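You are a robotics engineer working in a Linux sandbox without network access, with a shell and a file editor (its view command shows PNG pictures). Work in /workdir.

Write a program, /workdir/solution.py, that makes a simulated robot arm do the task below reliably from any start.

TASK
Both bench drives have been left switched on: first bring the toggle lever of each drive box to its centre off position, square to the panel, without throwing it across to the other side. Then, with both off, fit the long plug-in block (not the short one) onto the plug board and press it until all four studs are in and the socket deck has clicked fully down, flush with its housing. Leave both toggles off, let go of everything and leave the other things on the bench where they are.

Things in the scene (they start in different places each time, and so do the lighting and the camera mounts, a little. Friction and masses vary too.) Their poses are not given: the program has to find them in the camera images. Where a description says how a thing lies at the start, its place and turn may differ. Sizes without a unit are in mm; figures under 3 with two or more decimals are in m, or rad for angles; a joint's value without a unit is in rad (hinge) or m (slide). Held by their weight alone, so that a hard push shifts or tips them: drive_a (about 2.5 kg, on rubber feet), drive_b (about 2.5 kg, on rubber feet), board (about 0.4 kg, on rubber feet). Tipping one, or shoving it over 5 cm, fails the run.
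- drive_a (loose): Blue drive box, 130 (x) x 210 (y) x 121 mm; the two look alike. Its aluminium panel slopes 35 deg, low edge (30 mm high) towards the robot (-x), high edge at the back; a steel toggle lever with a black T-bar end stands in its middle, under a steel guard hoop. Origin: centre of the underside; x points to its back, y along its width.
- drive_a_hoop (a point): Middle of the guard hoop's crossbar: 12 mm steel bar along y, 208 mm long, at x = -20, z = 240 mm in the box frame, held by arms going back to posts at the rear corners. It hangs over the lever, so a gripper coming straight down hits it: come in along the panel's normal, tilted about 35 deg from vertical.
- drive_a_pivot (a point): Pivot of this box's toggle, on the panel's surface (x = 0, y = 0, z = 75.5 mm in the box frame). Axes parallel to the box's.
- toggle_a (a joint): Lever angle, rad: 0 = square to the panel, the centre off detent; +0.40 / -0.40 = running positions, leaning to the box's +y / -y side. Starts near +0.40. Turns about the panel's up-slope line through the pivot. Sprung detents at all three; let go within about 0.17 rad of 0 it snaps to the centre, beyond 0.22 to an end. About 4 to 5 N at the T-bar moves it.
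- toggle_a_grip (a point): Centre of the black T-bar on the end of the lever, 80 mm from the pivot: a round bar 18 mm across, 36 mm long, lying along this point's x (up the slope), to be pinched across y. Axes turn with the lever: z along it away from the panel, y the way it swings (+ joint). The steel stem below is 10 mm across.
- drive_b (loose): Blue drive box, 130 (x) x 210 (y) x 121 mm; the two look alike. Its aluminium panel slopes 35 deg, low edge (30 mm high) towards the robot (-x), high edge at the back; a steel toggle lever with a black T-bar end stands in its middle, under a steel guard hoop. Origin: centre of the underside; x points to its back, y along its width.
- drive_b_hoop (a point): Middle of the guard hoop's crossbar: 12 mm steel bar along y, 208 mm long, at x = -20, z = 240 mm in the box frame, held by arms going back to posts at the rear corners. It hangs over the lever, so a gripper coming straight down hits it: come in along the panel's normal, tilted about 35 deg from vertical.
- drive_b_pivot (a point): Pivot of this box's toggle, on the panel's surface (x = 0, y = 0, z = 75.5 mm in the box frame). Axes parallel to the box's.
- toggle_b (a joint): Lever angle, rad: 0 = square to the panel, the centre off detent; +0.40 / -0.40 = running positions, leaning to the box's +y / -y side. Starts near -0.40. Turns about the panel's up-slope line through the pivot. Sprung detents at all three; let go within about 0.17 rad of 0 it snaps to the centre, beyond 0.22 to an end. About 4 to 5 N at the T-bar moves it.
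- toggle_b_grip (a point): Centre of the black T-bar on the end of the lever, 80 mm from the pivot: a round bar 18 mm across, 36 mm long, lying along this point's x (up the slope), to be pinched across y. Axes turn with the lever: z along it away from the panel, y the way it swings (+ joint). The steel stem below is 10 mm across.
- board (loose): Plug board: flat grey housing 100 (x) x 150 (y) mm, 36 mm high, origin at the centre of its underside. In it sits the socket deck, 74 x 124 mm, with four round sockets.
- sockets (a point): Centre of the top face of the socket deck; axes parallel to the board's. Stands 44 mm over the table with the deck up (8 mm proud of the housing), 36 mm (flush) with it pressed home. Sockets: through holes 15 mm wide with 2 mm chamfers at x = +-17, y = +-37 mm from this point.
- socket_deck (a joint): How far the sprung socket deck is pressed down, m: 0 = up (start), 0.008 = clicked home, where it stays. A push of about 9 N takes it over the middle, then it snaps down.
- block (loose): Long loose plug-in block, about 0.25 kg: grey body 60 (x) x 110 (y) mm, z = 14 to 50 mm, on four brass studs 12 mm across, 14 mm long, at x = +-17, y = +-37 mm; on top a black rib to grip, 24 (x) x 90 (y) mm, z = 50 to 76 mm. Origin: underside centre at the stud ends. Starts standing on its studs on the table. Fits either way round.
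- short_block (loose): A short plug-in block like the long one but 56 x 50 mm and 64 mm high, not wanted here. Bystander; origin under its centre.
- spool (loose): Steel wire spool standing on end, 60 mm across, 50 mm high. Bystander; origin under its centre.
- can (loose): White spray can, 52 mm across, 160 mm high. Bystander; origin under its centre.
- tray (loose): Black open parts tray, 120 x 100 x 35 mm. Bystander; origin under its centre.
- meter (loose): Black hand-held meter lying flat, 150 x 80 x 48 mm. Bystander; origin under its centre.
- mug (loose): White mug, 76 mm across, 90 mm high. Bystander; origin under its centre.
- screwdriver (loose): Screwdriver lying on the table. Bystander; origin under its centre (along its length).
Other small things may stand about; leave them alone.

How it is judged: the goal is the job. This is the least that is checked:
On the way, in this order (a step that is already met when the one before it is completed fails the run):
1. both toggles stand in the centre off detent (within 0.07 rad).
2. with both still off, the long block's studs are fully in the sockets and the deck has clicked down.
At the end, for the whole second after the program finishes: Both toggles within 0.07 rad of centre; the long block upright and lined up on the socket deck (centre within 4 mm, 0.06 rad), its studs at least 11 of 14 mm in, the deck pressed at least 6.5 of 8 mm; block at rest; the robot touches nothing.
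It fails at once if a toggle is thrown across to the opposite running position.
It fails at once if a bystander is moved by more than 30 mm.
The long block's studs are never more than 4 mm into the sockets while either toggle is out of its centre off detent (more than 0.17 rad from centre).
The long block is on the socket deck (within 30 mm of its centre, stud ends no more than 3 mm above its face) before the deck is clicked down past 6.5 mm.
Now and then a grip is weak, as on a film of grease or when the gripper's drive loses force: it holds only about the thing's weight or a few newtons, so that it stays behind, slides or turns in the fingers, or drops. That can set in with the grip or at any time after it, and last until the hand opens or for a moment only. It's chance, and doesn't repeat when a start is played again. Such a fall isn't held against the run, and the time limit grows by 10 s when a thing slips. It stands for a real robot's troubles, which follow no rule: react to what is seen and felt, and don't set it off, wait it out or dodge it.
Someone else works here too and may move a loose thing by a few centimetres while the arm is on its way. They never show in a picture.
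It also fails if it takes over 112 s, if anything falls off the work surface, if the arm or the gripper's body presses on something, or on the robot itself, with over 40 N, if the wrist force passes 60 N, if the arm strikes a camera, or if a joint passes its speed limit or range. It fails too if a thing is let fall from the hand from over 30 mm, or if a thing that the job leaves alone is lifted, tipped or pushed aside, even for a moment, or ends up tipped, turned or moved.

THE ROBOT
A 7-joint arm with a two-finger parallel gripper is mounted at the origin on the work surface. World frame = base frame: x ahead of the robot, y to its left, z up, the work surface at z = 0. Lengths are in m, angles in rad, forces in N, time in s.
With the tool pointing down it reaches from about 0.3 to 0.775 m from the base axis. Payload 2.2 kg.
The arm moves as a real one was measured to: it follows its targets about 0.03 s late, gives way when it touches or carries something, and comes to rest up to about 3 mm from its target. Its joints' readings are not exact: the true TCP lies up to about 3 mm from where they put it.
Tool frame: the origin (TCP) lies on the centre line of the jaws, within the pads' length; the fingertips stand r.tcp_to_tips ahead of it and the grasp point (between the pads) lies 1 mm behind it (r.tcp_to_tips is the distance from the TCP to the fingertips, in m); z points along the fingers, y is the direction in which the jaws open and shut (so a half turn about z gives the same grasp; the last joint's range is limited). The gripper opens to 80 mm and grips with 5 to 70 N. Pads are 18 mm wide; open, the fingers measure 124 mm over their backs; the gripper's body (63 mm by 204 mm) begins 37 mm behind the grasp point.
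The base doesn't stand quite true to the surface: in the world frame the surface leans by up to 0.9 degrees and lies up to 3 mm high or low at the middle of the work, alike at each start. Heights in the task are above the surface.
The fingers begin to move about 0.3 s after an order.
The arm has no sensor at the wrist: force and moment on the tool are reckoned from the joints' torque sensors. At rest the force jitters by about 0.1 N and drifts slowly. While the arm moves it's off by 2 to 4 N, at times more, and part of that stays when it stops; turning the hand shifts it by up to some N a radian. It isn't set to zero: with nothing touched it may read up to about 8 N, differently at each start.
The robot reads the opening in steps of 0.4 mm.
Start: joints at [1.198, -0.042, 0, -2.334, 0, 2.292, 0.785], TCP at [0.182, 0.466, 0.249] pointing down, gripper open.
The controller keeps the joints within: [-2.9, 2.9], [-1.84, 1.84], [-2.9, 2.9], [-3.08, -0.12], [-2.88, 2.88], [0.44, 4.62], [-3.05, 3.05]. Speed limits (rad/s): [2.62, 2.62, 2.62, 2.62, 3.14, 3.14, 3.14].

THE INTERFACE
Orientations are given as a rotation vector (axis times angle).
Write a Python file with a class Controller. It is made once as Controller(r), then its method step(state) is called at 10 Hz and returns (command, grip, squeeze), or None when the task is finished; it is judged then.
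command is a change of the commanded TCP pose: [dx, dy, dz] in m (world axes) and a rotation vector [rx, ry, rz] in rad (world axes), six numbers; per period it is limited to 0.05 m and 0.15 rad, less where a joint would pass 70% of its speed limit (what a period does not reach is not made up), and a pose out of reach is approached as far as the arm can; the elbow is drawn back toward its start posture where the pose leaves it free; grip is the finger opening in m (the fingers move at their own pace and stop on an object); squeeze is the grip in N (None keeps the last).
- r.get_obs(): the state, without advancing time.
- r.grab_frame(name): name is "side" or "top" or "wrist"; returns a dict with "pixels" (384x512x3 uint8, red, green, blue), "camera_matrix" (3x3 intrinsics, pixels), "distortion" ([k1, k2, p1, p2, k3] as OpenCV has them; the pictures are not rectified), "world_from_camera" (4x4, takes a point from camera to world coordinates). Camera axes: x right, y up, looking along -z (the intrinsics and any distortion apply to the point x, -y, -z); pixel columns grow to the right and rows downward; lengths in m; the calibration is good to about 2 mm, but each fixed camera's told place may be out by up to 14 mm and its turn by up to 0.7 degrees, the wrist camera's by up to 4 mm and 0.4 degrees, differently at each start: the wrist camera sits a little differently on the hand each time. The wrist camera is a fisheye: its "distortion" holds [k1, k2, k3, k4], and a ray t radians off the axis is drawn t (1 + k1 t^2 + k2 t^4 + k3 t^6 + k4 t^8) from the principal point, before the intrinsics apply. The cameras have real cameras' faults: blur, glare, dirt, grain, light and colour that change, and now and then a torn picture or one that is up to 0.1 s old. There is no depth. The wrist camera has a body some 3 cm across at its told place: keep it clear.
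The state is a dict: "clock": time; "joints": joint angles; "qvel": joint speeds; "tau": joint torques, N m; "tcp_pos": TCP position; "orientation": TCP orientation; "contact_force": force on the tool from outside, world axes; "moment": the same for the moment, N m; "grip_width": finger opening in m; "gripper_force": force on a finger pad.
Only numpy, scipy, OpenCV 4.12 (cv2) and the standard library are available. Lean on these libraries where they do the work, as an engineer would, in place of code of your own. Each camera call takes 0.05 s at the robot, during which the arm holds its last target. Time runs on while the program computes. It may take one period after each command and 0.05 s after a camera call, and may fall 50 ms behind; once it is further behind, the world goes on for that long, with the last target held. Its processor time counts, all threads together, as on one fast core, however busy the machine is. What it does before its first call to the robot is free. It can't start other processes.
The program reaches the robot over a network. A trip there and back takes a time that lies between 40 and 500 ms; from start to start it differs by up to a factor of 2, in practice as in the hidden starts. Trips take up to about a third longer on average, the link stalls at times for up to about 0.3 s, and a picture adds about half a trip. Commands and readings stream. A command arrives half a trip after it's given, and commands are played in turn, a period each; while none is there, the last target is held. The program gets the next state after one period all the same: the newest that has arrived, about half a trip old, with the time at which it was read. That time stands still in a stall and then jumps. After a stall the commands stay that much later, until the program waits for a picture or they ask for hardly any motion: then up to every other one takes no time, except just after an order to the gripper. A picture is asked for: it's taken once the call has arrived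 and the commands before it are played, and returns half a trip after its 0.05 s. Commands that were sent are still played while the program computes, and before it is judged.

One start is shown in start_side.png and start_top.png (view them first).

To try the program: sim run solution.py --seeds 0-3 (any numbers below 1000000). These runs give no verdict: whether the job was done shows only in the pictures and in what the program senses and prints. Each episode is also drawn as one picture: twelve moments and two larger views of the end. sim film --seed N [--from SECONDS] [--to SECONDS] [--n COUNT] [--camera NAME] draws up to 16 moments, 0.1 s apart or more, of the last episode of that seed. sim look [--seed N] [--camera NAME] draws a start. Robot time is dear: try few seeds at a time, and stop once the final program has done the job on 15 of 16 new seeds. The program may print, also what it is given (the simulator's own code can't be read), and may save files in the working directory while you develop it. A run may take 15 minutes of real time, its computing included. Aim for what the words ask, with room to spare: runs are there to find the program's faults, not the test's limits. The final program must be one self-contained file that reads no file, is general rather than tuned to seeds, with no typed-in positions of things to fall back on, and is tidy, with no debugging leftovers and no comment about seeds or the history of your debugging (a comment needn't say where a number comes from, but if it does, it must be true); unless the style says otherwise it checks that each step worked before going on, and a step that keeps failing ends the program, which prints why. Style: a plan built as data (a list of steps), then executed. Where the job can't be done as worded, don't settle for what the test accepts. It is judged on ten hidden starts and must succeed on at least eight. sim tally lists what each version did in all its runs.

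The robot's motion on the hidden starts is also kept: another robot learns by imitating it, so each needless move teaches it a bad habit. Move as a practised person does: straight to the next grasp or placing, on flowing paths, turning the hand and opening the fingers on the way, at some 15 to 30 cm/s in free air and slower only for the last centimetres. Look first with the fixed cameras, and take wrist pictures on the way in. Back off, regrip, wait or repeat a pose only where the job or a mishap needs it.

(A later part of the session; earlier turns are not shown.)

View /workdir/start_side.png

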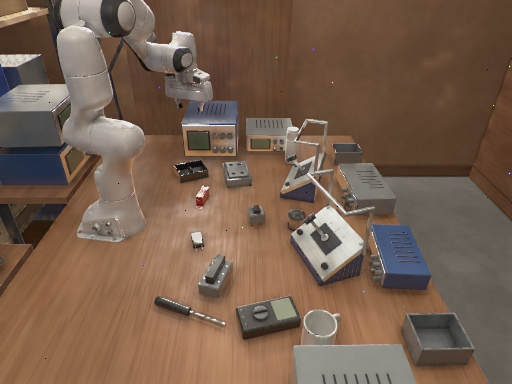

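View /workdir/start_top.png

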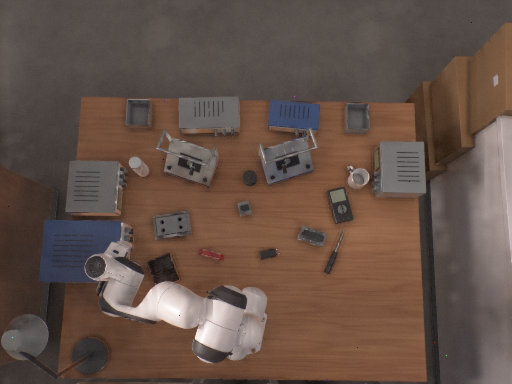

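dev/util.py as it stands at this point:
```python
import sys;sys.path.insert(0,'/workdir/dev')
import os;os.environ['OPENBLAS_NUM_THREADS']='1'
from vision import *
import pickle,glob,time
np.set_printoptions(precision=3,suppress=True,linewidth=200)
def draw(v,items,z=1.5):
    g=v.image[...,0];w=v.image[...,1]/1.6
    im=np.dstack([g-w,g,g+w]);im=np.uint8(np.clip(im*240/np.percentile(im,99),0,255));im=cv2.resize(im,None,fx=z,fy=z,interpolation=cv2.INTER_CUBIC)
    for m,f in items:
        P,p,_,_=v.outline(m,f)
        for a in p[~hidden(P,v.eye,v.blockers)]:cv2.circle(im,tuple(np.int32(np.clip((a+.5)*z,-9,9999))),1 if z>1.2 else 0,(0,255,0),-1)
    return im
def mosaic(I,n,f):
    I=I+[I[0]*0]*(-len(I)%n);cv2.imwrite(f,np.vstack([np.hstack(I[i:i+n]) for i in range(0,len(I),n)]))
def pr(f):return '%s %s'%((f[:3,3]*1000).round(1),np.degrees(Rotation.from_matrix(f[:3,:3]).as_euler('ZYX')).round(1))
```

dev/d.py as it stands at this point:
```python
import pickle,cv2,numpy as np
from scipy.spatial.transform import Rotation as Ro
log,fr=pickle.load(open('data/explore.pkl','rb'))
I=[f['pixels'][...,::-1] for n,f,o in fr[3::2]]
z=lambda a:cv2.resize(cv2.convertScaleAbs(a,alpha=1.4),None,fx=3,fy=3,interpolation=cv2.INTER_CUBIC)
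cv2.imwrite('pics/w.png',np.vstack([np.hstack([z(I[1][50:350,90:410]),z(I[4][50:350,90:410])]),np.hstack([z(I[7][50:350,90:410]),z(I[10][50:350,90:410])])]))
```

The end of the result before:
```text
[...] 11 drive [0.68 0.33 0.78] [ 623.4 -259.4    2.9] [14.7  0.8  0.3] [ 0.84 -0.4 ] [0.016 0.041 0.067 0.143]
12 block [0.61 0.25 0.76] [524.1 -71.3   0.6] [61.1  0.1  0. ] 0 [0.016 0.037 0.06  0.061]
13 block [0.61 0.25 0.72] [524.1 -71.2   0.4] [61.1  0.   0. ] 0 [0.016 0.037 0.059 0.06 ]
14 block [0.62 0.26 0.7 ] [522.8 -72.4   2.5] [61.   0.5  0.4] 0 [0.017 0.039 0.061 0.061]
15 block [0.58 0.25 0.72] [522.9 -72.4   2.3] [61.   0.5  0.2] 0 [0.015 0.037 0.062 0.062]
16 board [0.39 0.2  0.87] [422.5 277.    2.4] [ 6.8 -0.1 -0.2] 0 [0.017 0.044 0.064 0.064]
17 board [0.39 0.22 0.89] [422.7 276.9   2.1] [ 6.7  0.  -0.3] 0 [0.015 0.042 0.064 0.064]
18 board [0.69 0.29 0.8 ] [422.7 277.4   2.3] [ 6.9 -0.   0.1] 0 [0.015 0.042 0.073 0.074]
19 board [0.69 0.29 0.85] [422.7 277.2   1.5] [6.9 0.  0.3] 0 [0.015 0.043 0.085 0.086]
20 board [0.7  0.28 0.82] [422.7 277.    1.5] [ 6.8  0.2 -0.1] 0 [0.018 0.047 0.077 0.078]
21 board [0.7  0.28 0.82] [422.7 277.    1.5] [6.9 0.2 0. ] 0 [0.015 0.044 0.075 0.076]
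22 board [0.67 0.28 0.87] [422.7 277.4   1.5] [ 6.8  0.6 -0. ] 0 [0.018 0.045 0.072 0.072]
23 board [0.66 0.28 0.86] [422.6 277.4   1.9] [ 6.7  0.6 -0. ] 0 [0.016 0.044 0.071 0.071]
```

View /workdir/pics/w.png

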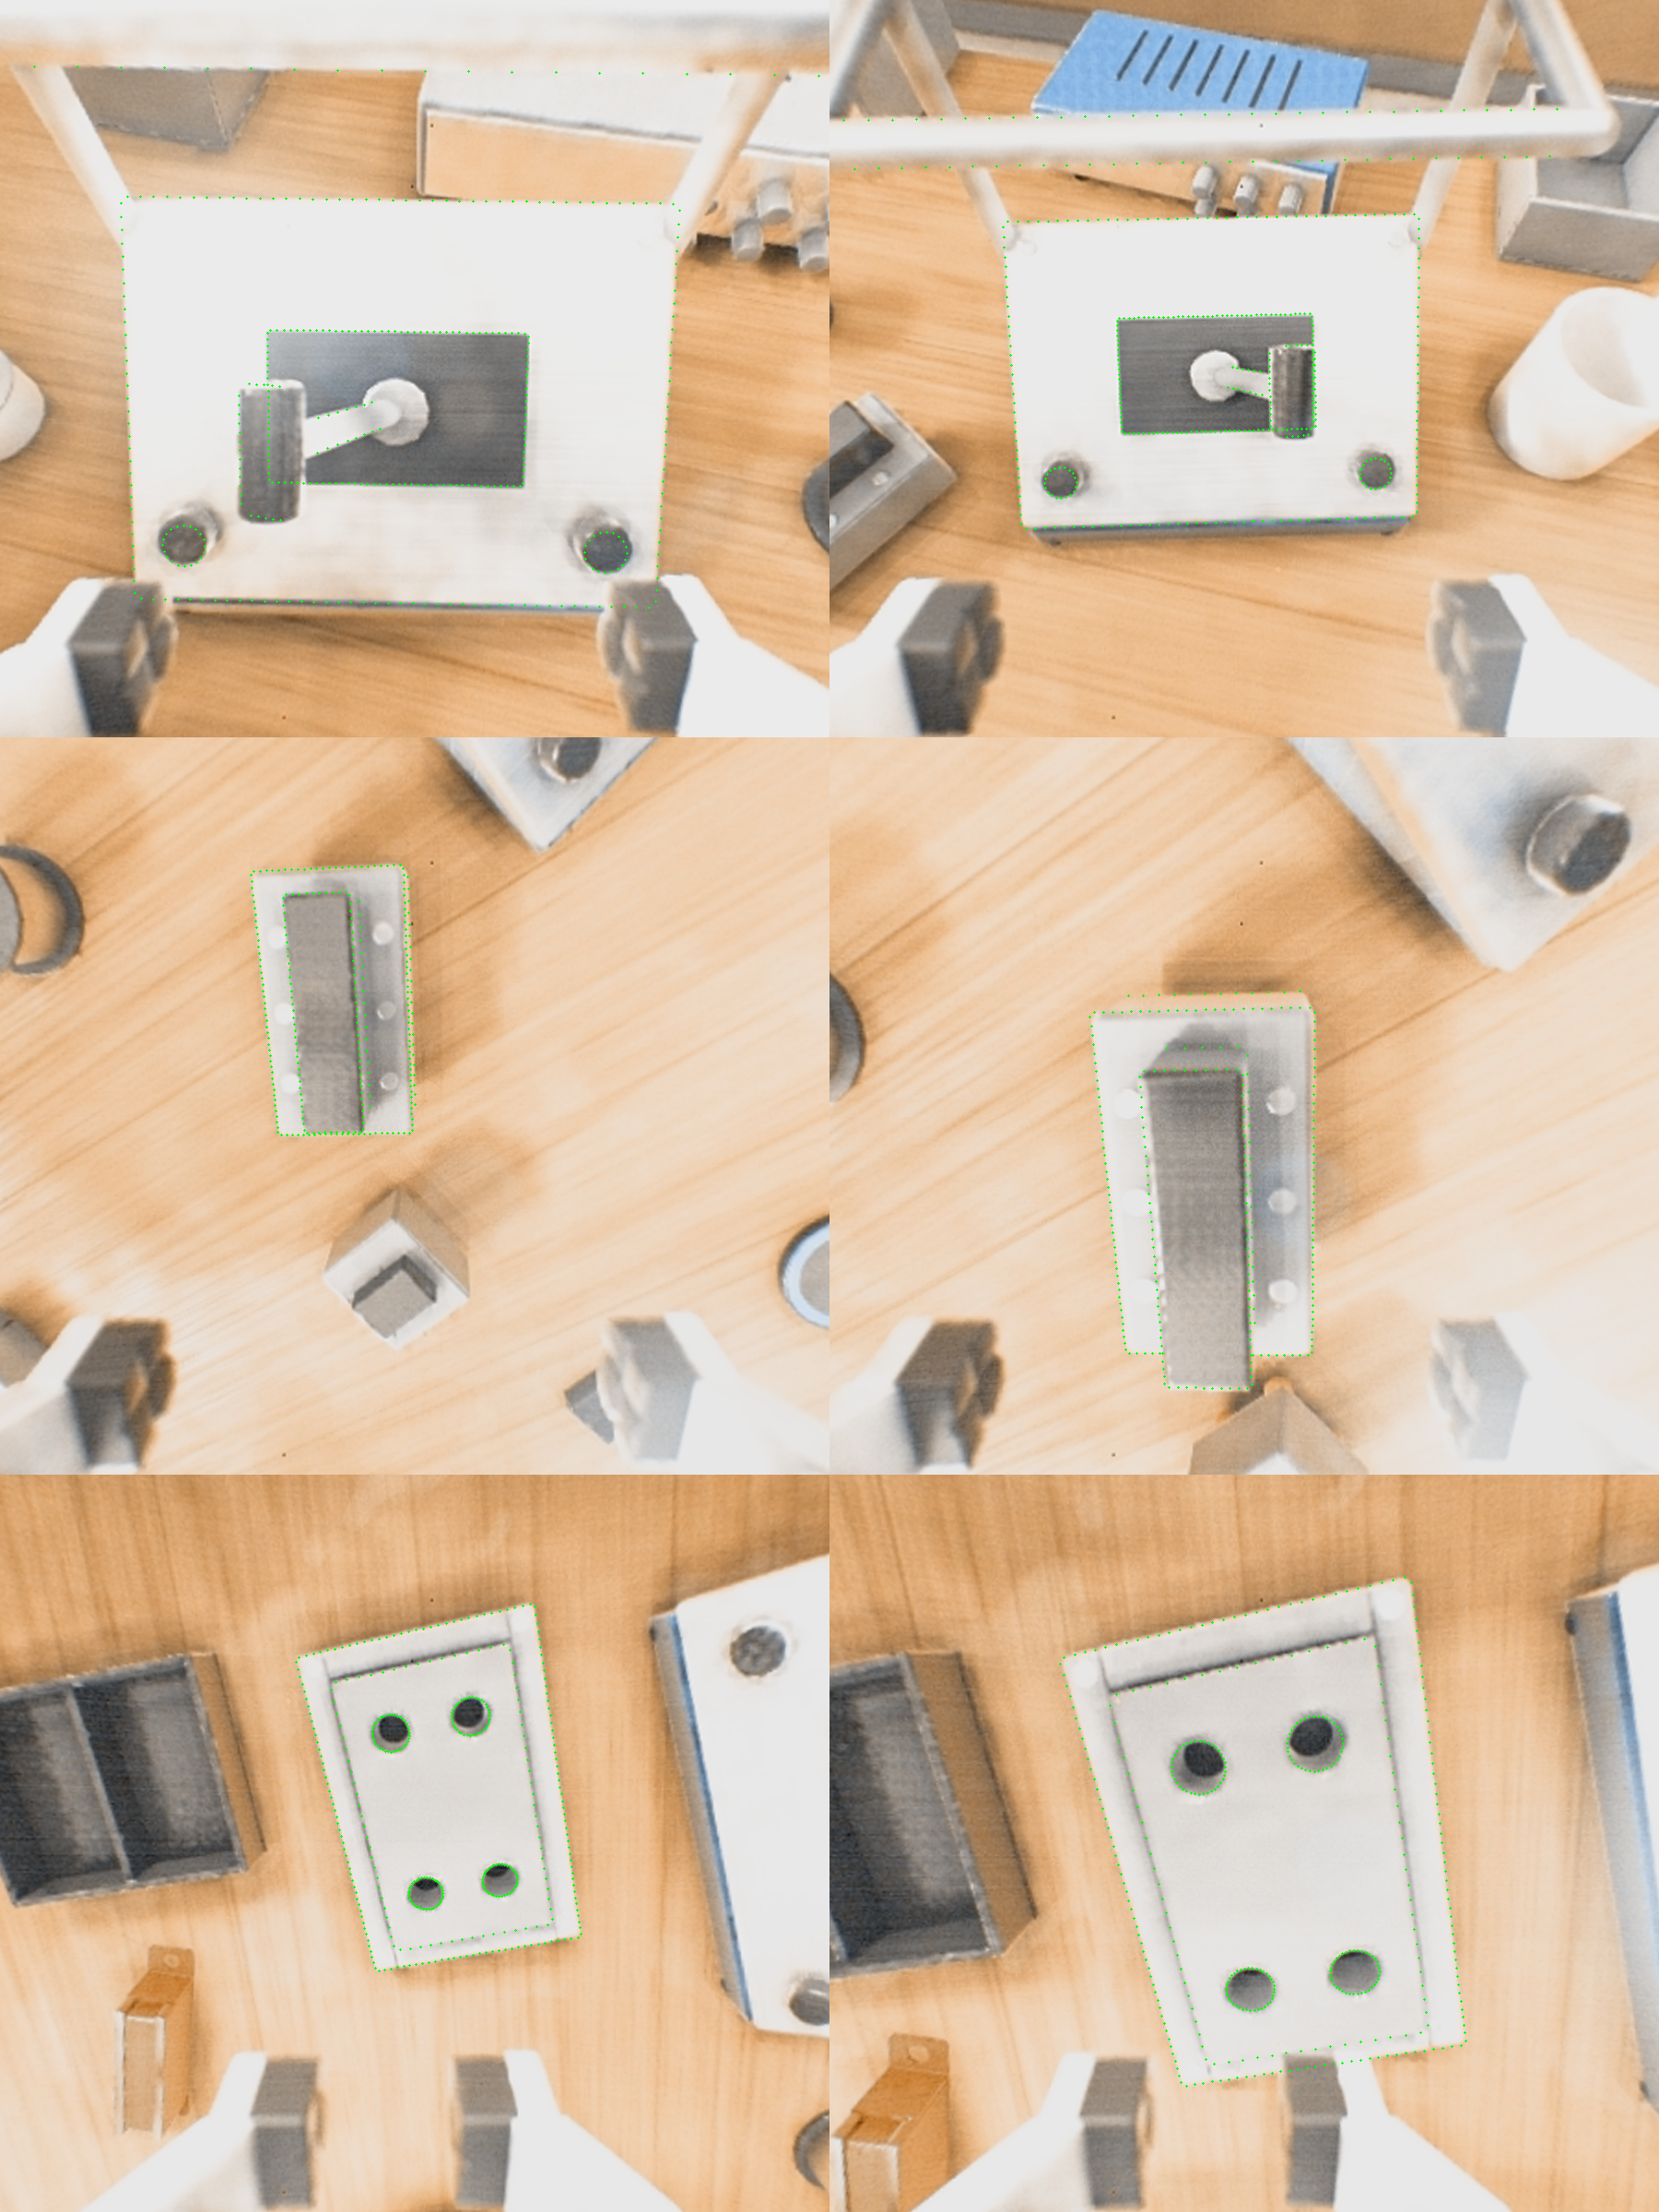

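```bash
cd /workdir; cat > dev/f.py <<'E'
from util import *
from multiprocessing import Pool
log,fr=pickle.load(open('data/explore.pkl','rb'))
ref={'top':fr[0][1],'side':fr[1][1]}
def feat(im):
    g=cv2.createCLAHE(3,(6,6)).apply(cv2.cvtColor(im,cv2.COLOR_RGB2GRAY));return cv2.SIFT_create().detectAndCompute(g,None)
def frame(c,s):
    im=cv2.imread(f'looks/{c}_{s}.png')[...,::-1].copy();(k0,d0),(k1,d1)=feat(ref[c]['pixels']),feat(im)
    m=[a for a,b in cv2.BFMatcher().knnMatch(d1,d0,k=2) if a.distance<.85*b.distance and np.hypot(*np.subtract(k1[a.queryIdx].pt,k0[a.trainIdx].pt))<50]
    H,i=cv2.estimateAffinePartial2D(np.float32([k1[a.queryIdx].pt for a in m]),np.float32([k0[a.trainIdx].pt for a in m]),ransacReprojThreshold=2.5)
    return dict(ref[c],pixels=cv2.warpAffine(im,H,(512,384),flags=cv2.INTER_CUBIC,borderMode=cv2.BORDER_REPLICATE))
def one(s):
    top,side=View(frame('top',s)),View(frame('side',s));S={k:survey(top,side,k) for k in YAWS}
    D=sorted([x[1] for x in S['drive'][:2]],key=lambda f:-f[1,3])
    S['board']=[x for x in S['board'] if all(distance(x[1],d)>.1 for d in D)]
    S['block']=[x for x in S['block'] if all(distance(x[1],d)>.09 for d in D+[S['board'][0][1]])]
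    B,K=S['board'][0][1],S['block'][0][1]
    txt='%d '%s+' '.join(str(np.round([x[0] for x in S[k][:n]],2)) for k,n in(('drive',3),('board',2),('block',2)))+' '.join('(%d %d %d)'%(f[0,3]*1e3,f[1,3]*1e3,np.degrees(yaw_of(f))) for f in D+[B,K])
    for f in(B,K):
        d=min(D,key=lambda d:distance(d,f));r=np.linalg.inv(d)@f;txt+=' rel(%d %d %d)'%(r[0,3]*1e3,r[1,3]*1e3,np.degrees(yaw_of(r)))
    return txt,draw(top,[(ROUGH['drive'],D[0]),(ROUGH['drive'],D[1]),(ROUGH['board'],B),(ROUGH['block'],K)],1.15)[130:310,130:440],D+[B,K]
if __name__=='__main__':
    R=Pool(4).map(one,range(48))
    for r in R:print(r[0])
    mosaic([r[1] for r in R],6,'pics/t.png');pickle.dump([r[2] for r in R],open('data/layouts.pkl','wb'))
E
python3 dev/f.py
```

View /workdir/pics/t.png

```text
0 [0.64 0.57 0.19] [0.61 0.27] [0.53 0.29](618 265 12) (631 -263 13) (431 278 4) (532 -73 60) rel(-179 52 -7) rel(-51 208 46)
1 [0.54 0.49 0.22] [0.58 0.28] [0.55 0.27](547 300 -2) (636 -292 13) (391 361 -8) (383 -265 -52) rel(-158 53 -5) rel(-239 86 -66)
2 [0.52 0.5  0.2 ] [0.57 0.22] [0.47 0.27](675 273 -9) (643 -267 0) (481 236 3) (448 -158 -60) rel(-185 -67 12) rel(-195 108 -60)
3 [0.54 0.53 0.22] [0.6  0.24] [0.51 0.23](605 257 16) (623 -286 -13) (456 175 4) (460 -168 6) rel(-165 -36 -11) rel(-186 75 20)
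4 [0.55 0.52 0.21] [0.6  0.22] [0.45 0.26](683 163 -1) (613 -292 -7) (451 -285 -6) (541 251 -26) rel(-161 -14 1) rel(-143 85 -25)
5 [0.55 0.52 0.24] [0.61 0.26] [0.54 0.32](671 250 -10) (630 -235 -4) (416 201 11) (438 -210 6) rel(-241 -95 22) rel(-192 9 11)
6 [0.62 0.6  0.18] [0.61 0.24] [0.43 0.28](663 145 -6) (606 -230 15) (392 -163 8) (425 180 -29) rel(-188 121 -7) rel(-240 8 -22)
7 [0.61 0.59 0.21] [0.59 0.24] [0.51 0.27](580 326 21) (700 -147 -4) (428 241 0) (485 -66 63) rel(-172 -22 -21) rel(-220 63 68)
8 [0.62 0.61 0.22] [0.59 0.27] [0.51 0.24](666 305 15) (568 -293 1) (485 231 -6) (321 -333 55) rel(-194 -22 -21) rel(-248 -32 53)
9 [0.53 0.49 0.2 ] [0.62 0.19] [0.43 0.3 ](631 270 -7) (681 -237 10) (490 -316 14) (450 241 75) rel(-203 -41 3) rel(-176 -51 82)
10 [0.6  0.51 0.2 ] [0.59 0.25] [0.5  0.32](673 172 -13) (613 -195 25) (510 175 -12) (423 -253 -63) rel(-159 -35 0) rel(-196 29 -89)
11 [0.48 0.47 0.18] [0.65 0.24] [0.39 0.33](633 313 -18) (590 -138 -25) (390 -243 -11) (448 173 -55) rel(-134 -181 14) rel(-131 -191 -37)
12 [0.57 0.55 0.2 ] [0.6  0.25] [0.47 0.33](548 231 4) (686 -217 -5) (381 275 -3) (483 -96 34) rel(-162 56 -8) rel(-214 99 40)
13 [0.53 0.43 0.18] [0.6  0.24] [0.52 0.29](603 326 -20) (613 -85 -16) (403 218 8) (408 -318 -27) rel(-150 -170 28) rel(-130 -282 -11)
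14 [0.51 0.46 0.19] [0.63 0.24] [0.5  0.33](677 110 -15) (680 -238 9) (525 173 -2) (498 -151 -73) rel(-163 20 12) rel(-165 114 -82)
15 [0.51 0.51 0.2 ] [0.62 0.21] [0.55 0.32](641 265 -15) (551 -310 -22) (413 260 -1) (363 -332 39) rel(-218 -65 13) rel(-164 -93 62)
16 [0.59 0.52 0.2 ] [0.64 0.25] [0.48 0.3 ](605 256 9) (690 -126 -4) (458 -60 3) (411 132 18) rel(-236 47 8) rel(-210 -92 8)
17 [0.64 0.6  0.2 ] [0.63 0.22] [0.5  0.33](611 315 22) (565 -217 20) (438 121 8) (400 -251 88) rel(-235 -110 -14) rel(-166 24 68)
18 [0.53 0.47 0.21] [0.59 0.28] [0.5  0.35](613 342 -10) (708 -145 -7) (423 288 -6) (478 -168 58) rel(-176 -88 4) rel(-225 -53 66)
19 [0.61 0.53 0.22] [0.64 0.28] [0.49 0.35](650 173 -25) (686 -106 6) (443 268 4) (415 -121 55) rel(-227 -4 30) rel(-271 14 49)
20 [0.55 0.48 0.23] [0.59 0.26] [0.49 0.26](591 250 -15) (553 -206 7) (398 206 9) (395 -276 88) rel(-174 -93 24) rel(-166 -48 80)
21 [0.49 0.45 0.22] [0.6  0.24] [0.48 0.29](560 118 -36) (635 -168 2) (405 338 9) (458 -267 -11) rel(-255 83 46) rel(-181 -89 -14)
22 [0.61 0.59 0.21] [0.66 0.25] [0.53 0.3 ](648 210 7) (653 -196 2) (436 -205 -8) (410 203 -4) rel(-216 2 -11) rel(-237 24 -12)
23 [0.62 0.61 0.21] [0.64 0.25] [0.53 0.37](616 225 1) (623 -263 -16) (425 -305 -6) (488 95 27) rel(-178 -96 10) rel(-131 -126 26)
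24 [0.59 0.58 0.23] [0.67 0.25] [0.49 0.3 ](627 273 -10) (628 -353 -2) (392 -236 -4) (483 110 -58) rel(-242 105 -1) rel(-110 -187 -48)
25 [0.56 0.56 0.22] [0.57 0.22] [0.49 0.33](525 111 -7) (588 -205 0) (366 273 -11) (425 -296 -12) rel(-178 140 -3) rel(-163 -91 -12)
26 [0.55 0.55 0.26] [0.63 0.26] [0.44 0.34](668 270 4) (645 -160 -25) (405 -281 -14) (480 268 77) rel(-163 -213 11) rel(-187 13 72)
27 [0.6  0.56 0.2 ] [0.58 0.29] [0.58 0.2 ](672 270 -15) (701 -143 2) (458 353 -6) (408 -286 40) rel(-228 23 9) rel(-300 -128 38)
28 [0.65 0.55 0.16] [0.58 0.25] [0.49 0.24](648 278 10) (560 -147 29) (426 293 12) (433 -332 -21) rel(-215 56 1) rel(-201 -99 -50)
29 [0.62 0.59 0.25] [0.69 0.28] [0.44 0.31](585 151 20) (668 -205 -4) (421 -285 0) (396 318 -67) rel(-239 -99 4) rel(-119 221 -87)
30 [0.59 0.55 0.23] [0.61 0.27] [0.36 0.27](635 215 15) (536 -337 -16) (386 248 8) (535 -141 52) rel(-230 98 -7) rel(-57 186 69)
31 [0.59 0.48 0.2 ] [0.58 0.14] [0.43 0.27](609 236 13) (628 -203 16) (397 181 -3) (421 -105 34) rel(-219 -2 -17) rel(-170 153 17)
32 [0.65 0.6  0.21] [0.62 0.29] [0.58 0.32](575 156 -4) (676 -150 -9) (410 245 -4) (478 -293 3) rel(-171 75 0) rel(-172 -173 12)
33 [0.64 0.59 0.23] [0.59 0.29] [0.57 0.31](643 246 26) (572 -335 -32) (390 261 -14) (413 -248 81) rel(-220 125 -40) rel(-180 -10 113)
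34 [0.69 0.64 0.21] [0.61 0.31] [0.54 0.26](677 233 2) (671 -266 -10) (398 191 0) (533 -128 42) rel(-280 -28 -2) rel(-162 109 53)
35 [0.58 0.51 0.21] [0.66 0.28] [0.38 0.32](578 130 -29) (593 -313 -6) (438 -218 -6) (495 295 -63) rel(-164 77 0) rel(-153 103 -34)
36 [0.59 0.54 0.21] [0.64 0.28] [0.57 0.32](552 133 -30) (656 -186 2) (385 213 6) (435 -230 -9) rel(-184 -15 36) rel(-223 -32 -12)
37 [0.64 0.43 0.21] [0.64 0.29] [0.45 0.24](626 201 -27) (683 -153 -2) (498 -178 9) (425 281 16) rel(-182 -34 12) rel(-215 -22 43)
38 [0.51 0.49 0.22] [0.56 0.27] [0.49 0.29](657 313 -9) (585 -348 -32) (491 341 -2) (497 -180 -85) rel(-167 1 6) rel(-163 95 -53)
39 [0.6  0.48 0.2 ] [0.65 0.25] [0.47 0.32](612 165 -33) (571 -253 -4) (418 -88 -8) (440 265 11) rel(-166 151 -3) rel(-198 -12 45)
40 [0.6  0.55 0.22] [0.65 0.24] [0.44](601 278 24) (620 -150 16) (370 -233 -6) (437 123 -40) rel(-263 -8 -23) rel(-214 -72 -65)
41 [0.58 0.58 0.24] [0.67 0.26] [0.41 0.3 ](653 266 -9) (663 -150 9) (473 -156 1) (416 273 -47) rel(-188 23 -7) rel(-235 -31 -38)
42 [0.59 0.51 0.2 ] [0.67 0.24] [0.39 0.27](665 245 18) (678 -206 0) (448 -180 -1) (515 213 36) rel(-230 26 -1) rel(-152 16 17)
43 [0.59 0.55 0.22] [0.6  0.27] [0.61 0.36](671 271 -2) (580 -138 -10) (511 311 -6) (338 -250 88) rel(-161 31 -3) rel(-216 -155 99)
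44 [0.57 0.51 0.21] [0.66 0.28] [0.47 0.3 ](678 108 10) (595 -221 2) (363 -228 4) (476 211 68) rel(-231 4 1) rel(-178 139 58)
45 [0.61 0.55 0.18] [0.59 0.26] [0.51 0.29](568 345 -1) (711 -115 -7) (528 123 -11) (540 -163 62) rel(-33 -222 -9) rel(-163 -70 69)
46 [0.6  0.57 0.23] [0.65 0.28] [0.46 0.33](615 341 -6) (657 -296 -17) (377 -247 8) (458 103 -50) rel(-282 -35 25) rel(-129 -253 -44)
47 [0.56 0.52 0.17] [0.62 0.22] [0.53 0.34](563 135 -36) (673 -215 0) (365 271 1) (438 -270 -40) rel(-240 -9 38) rel(-235 -55 -40)
```

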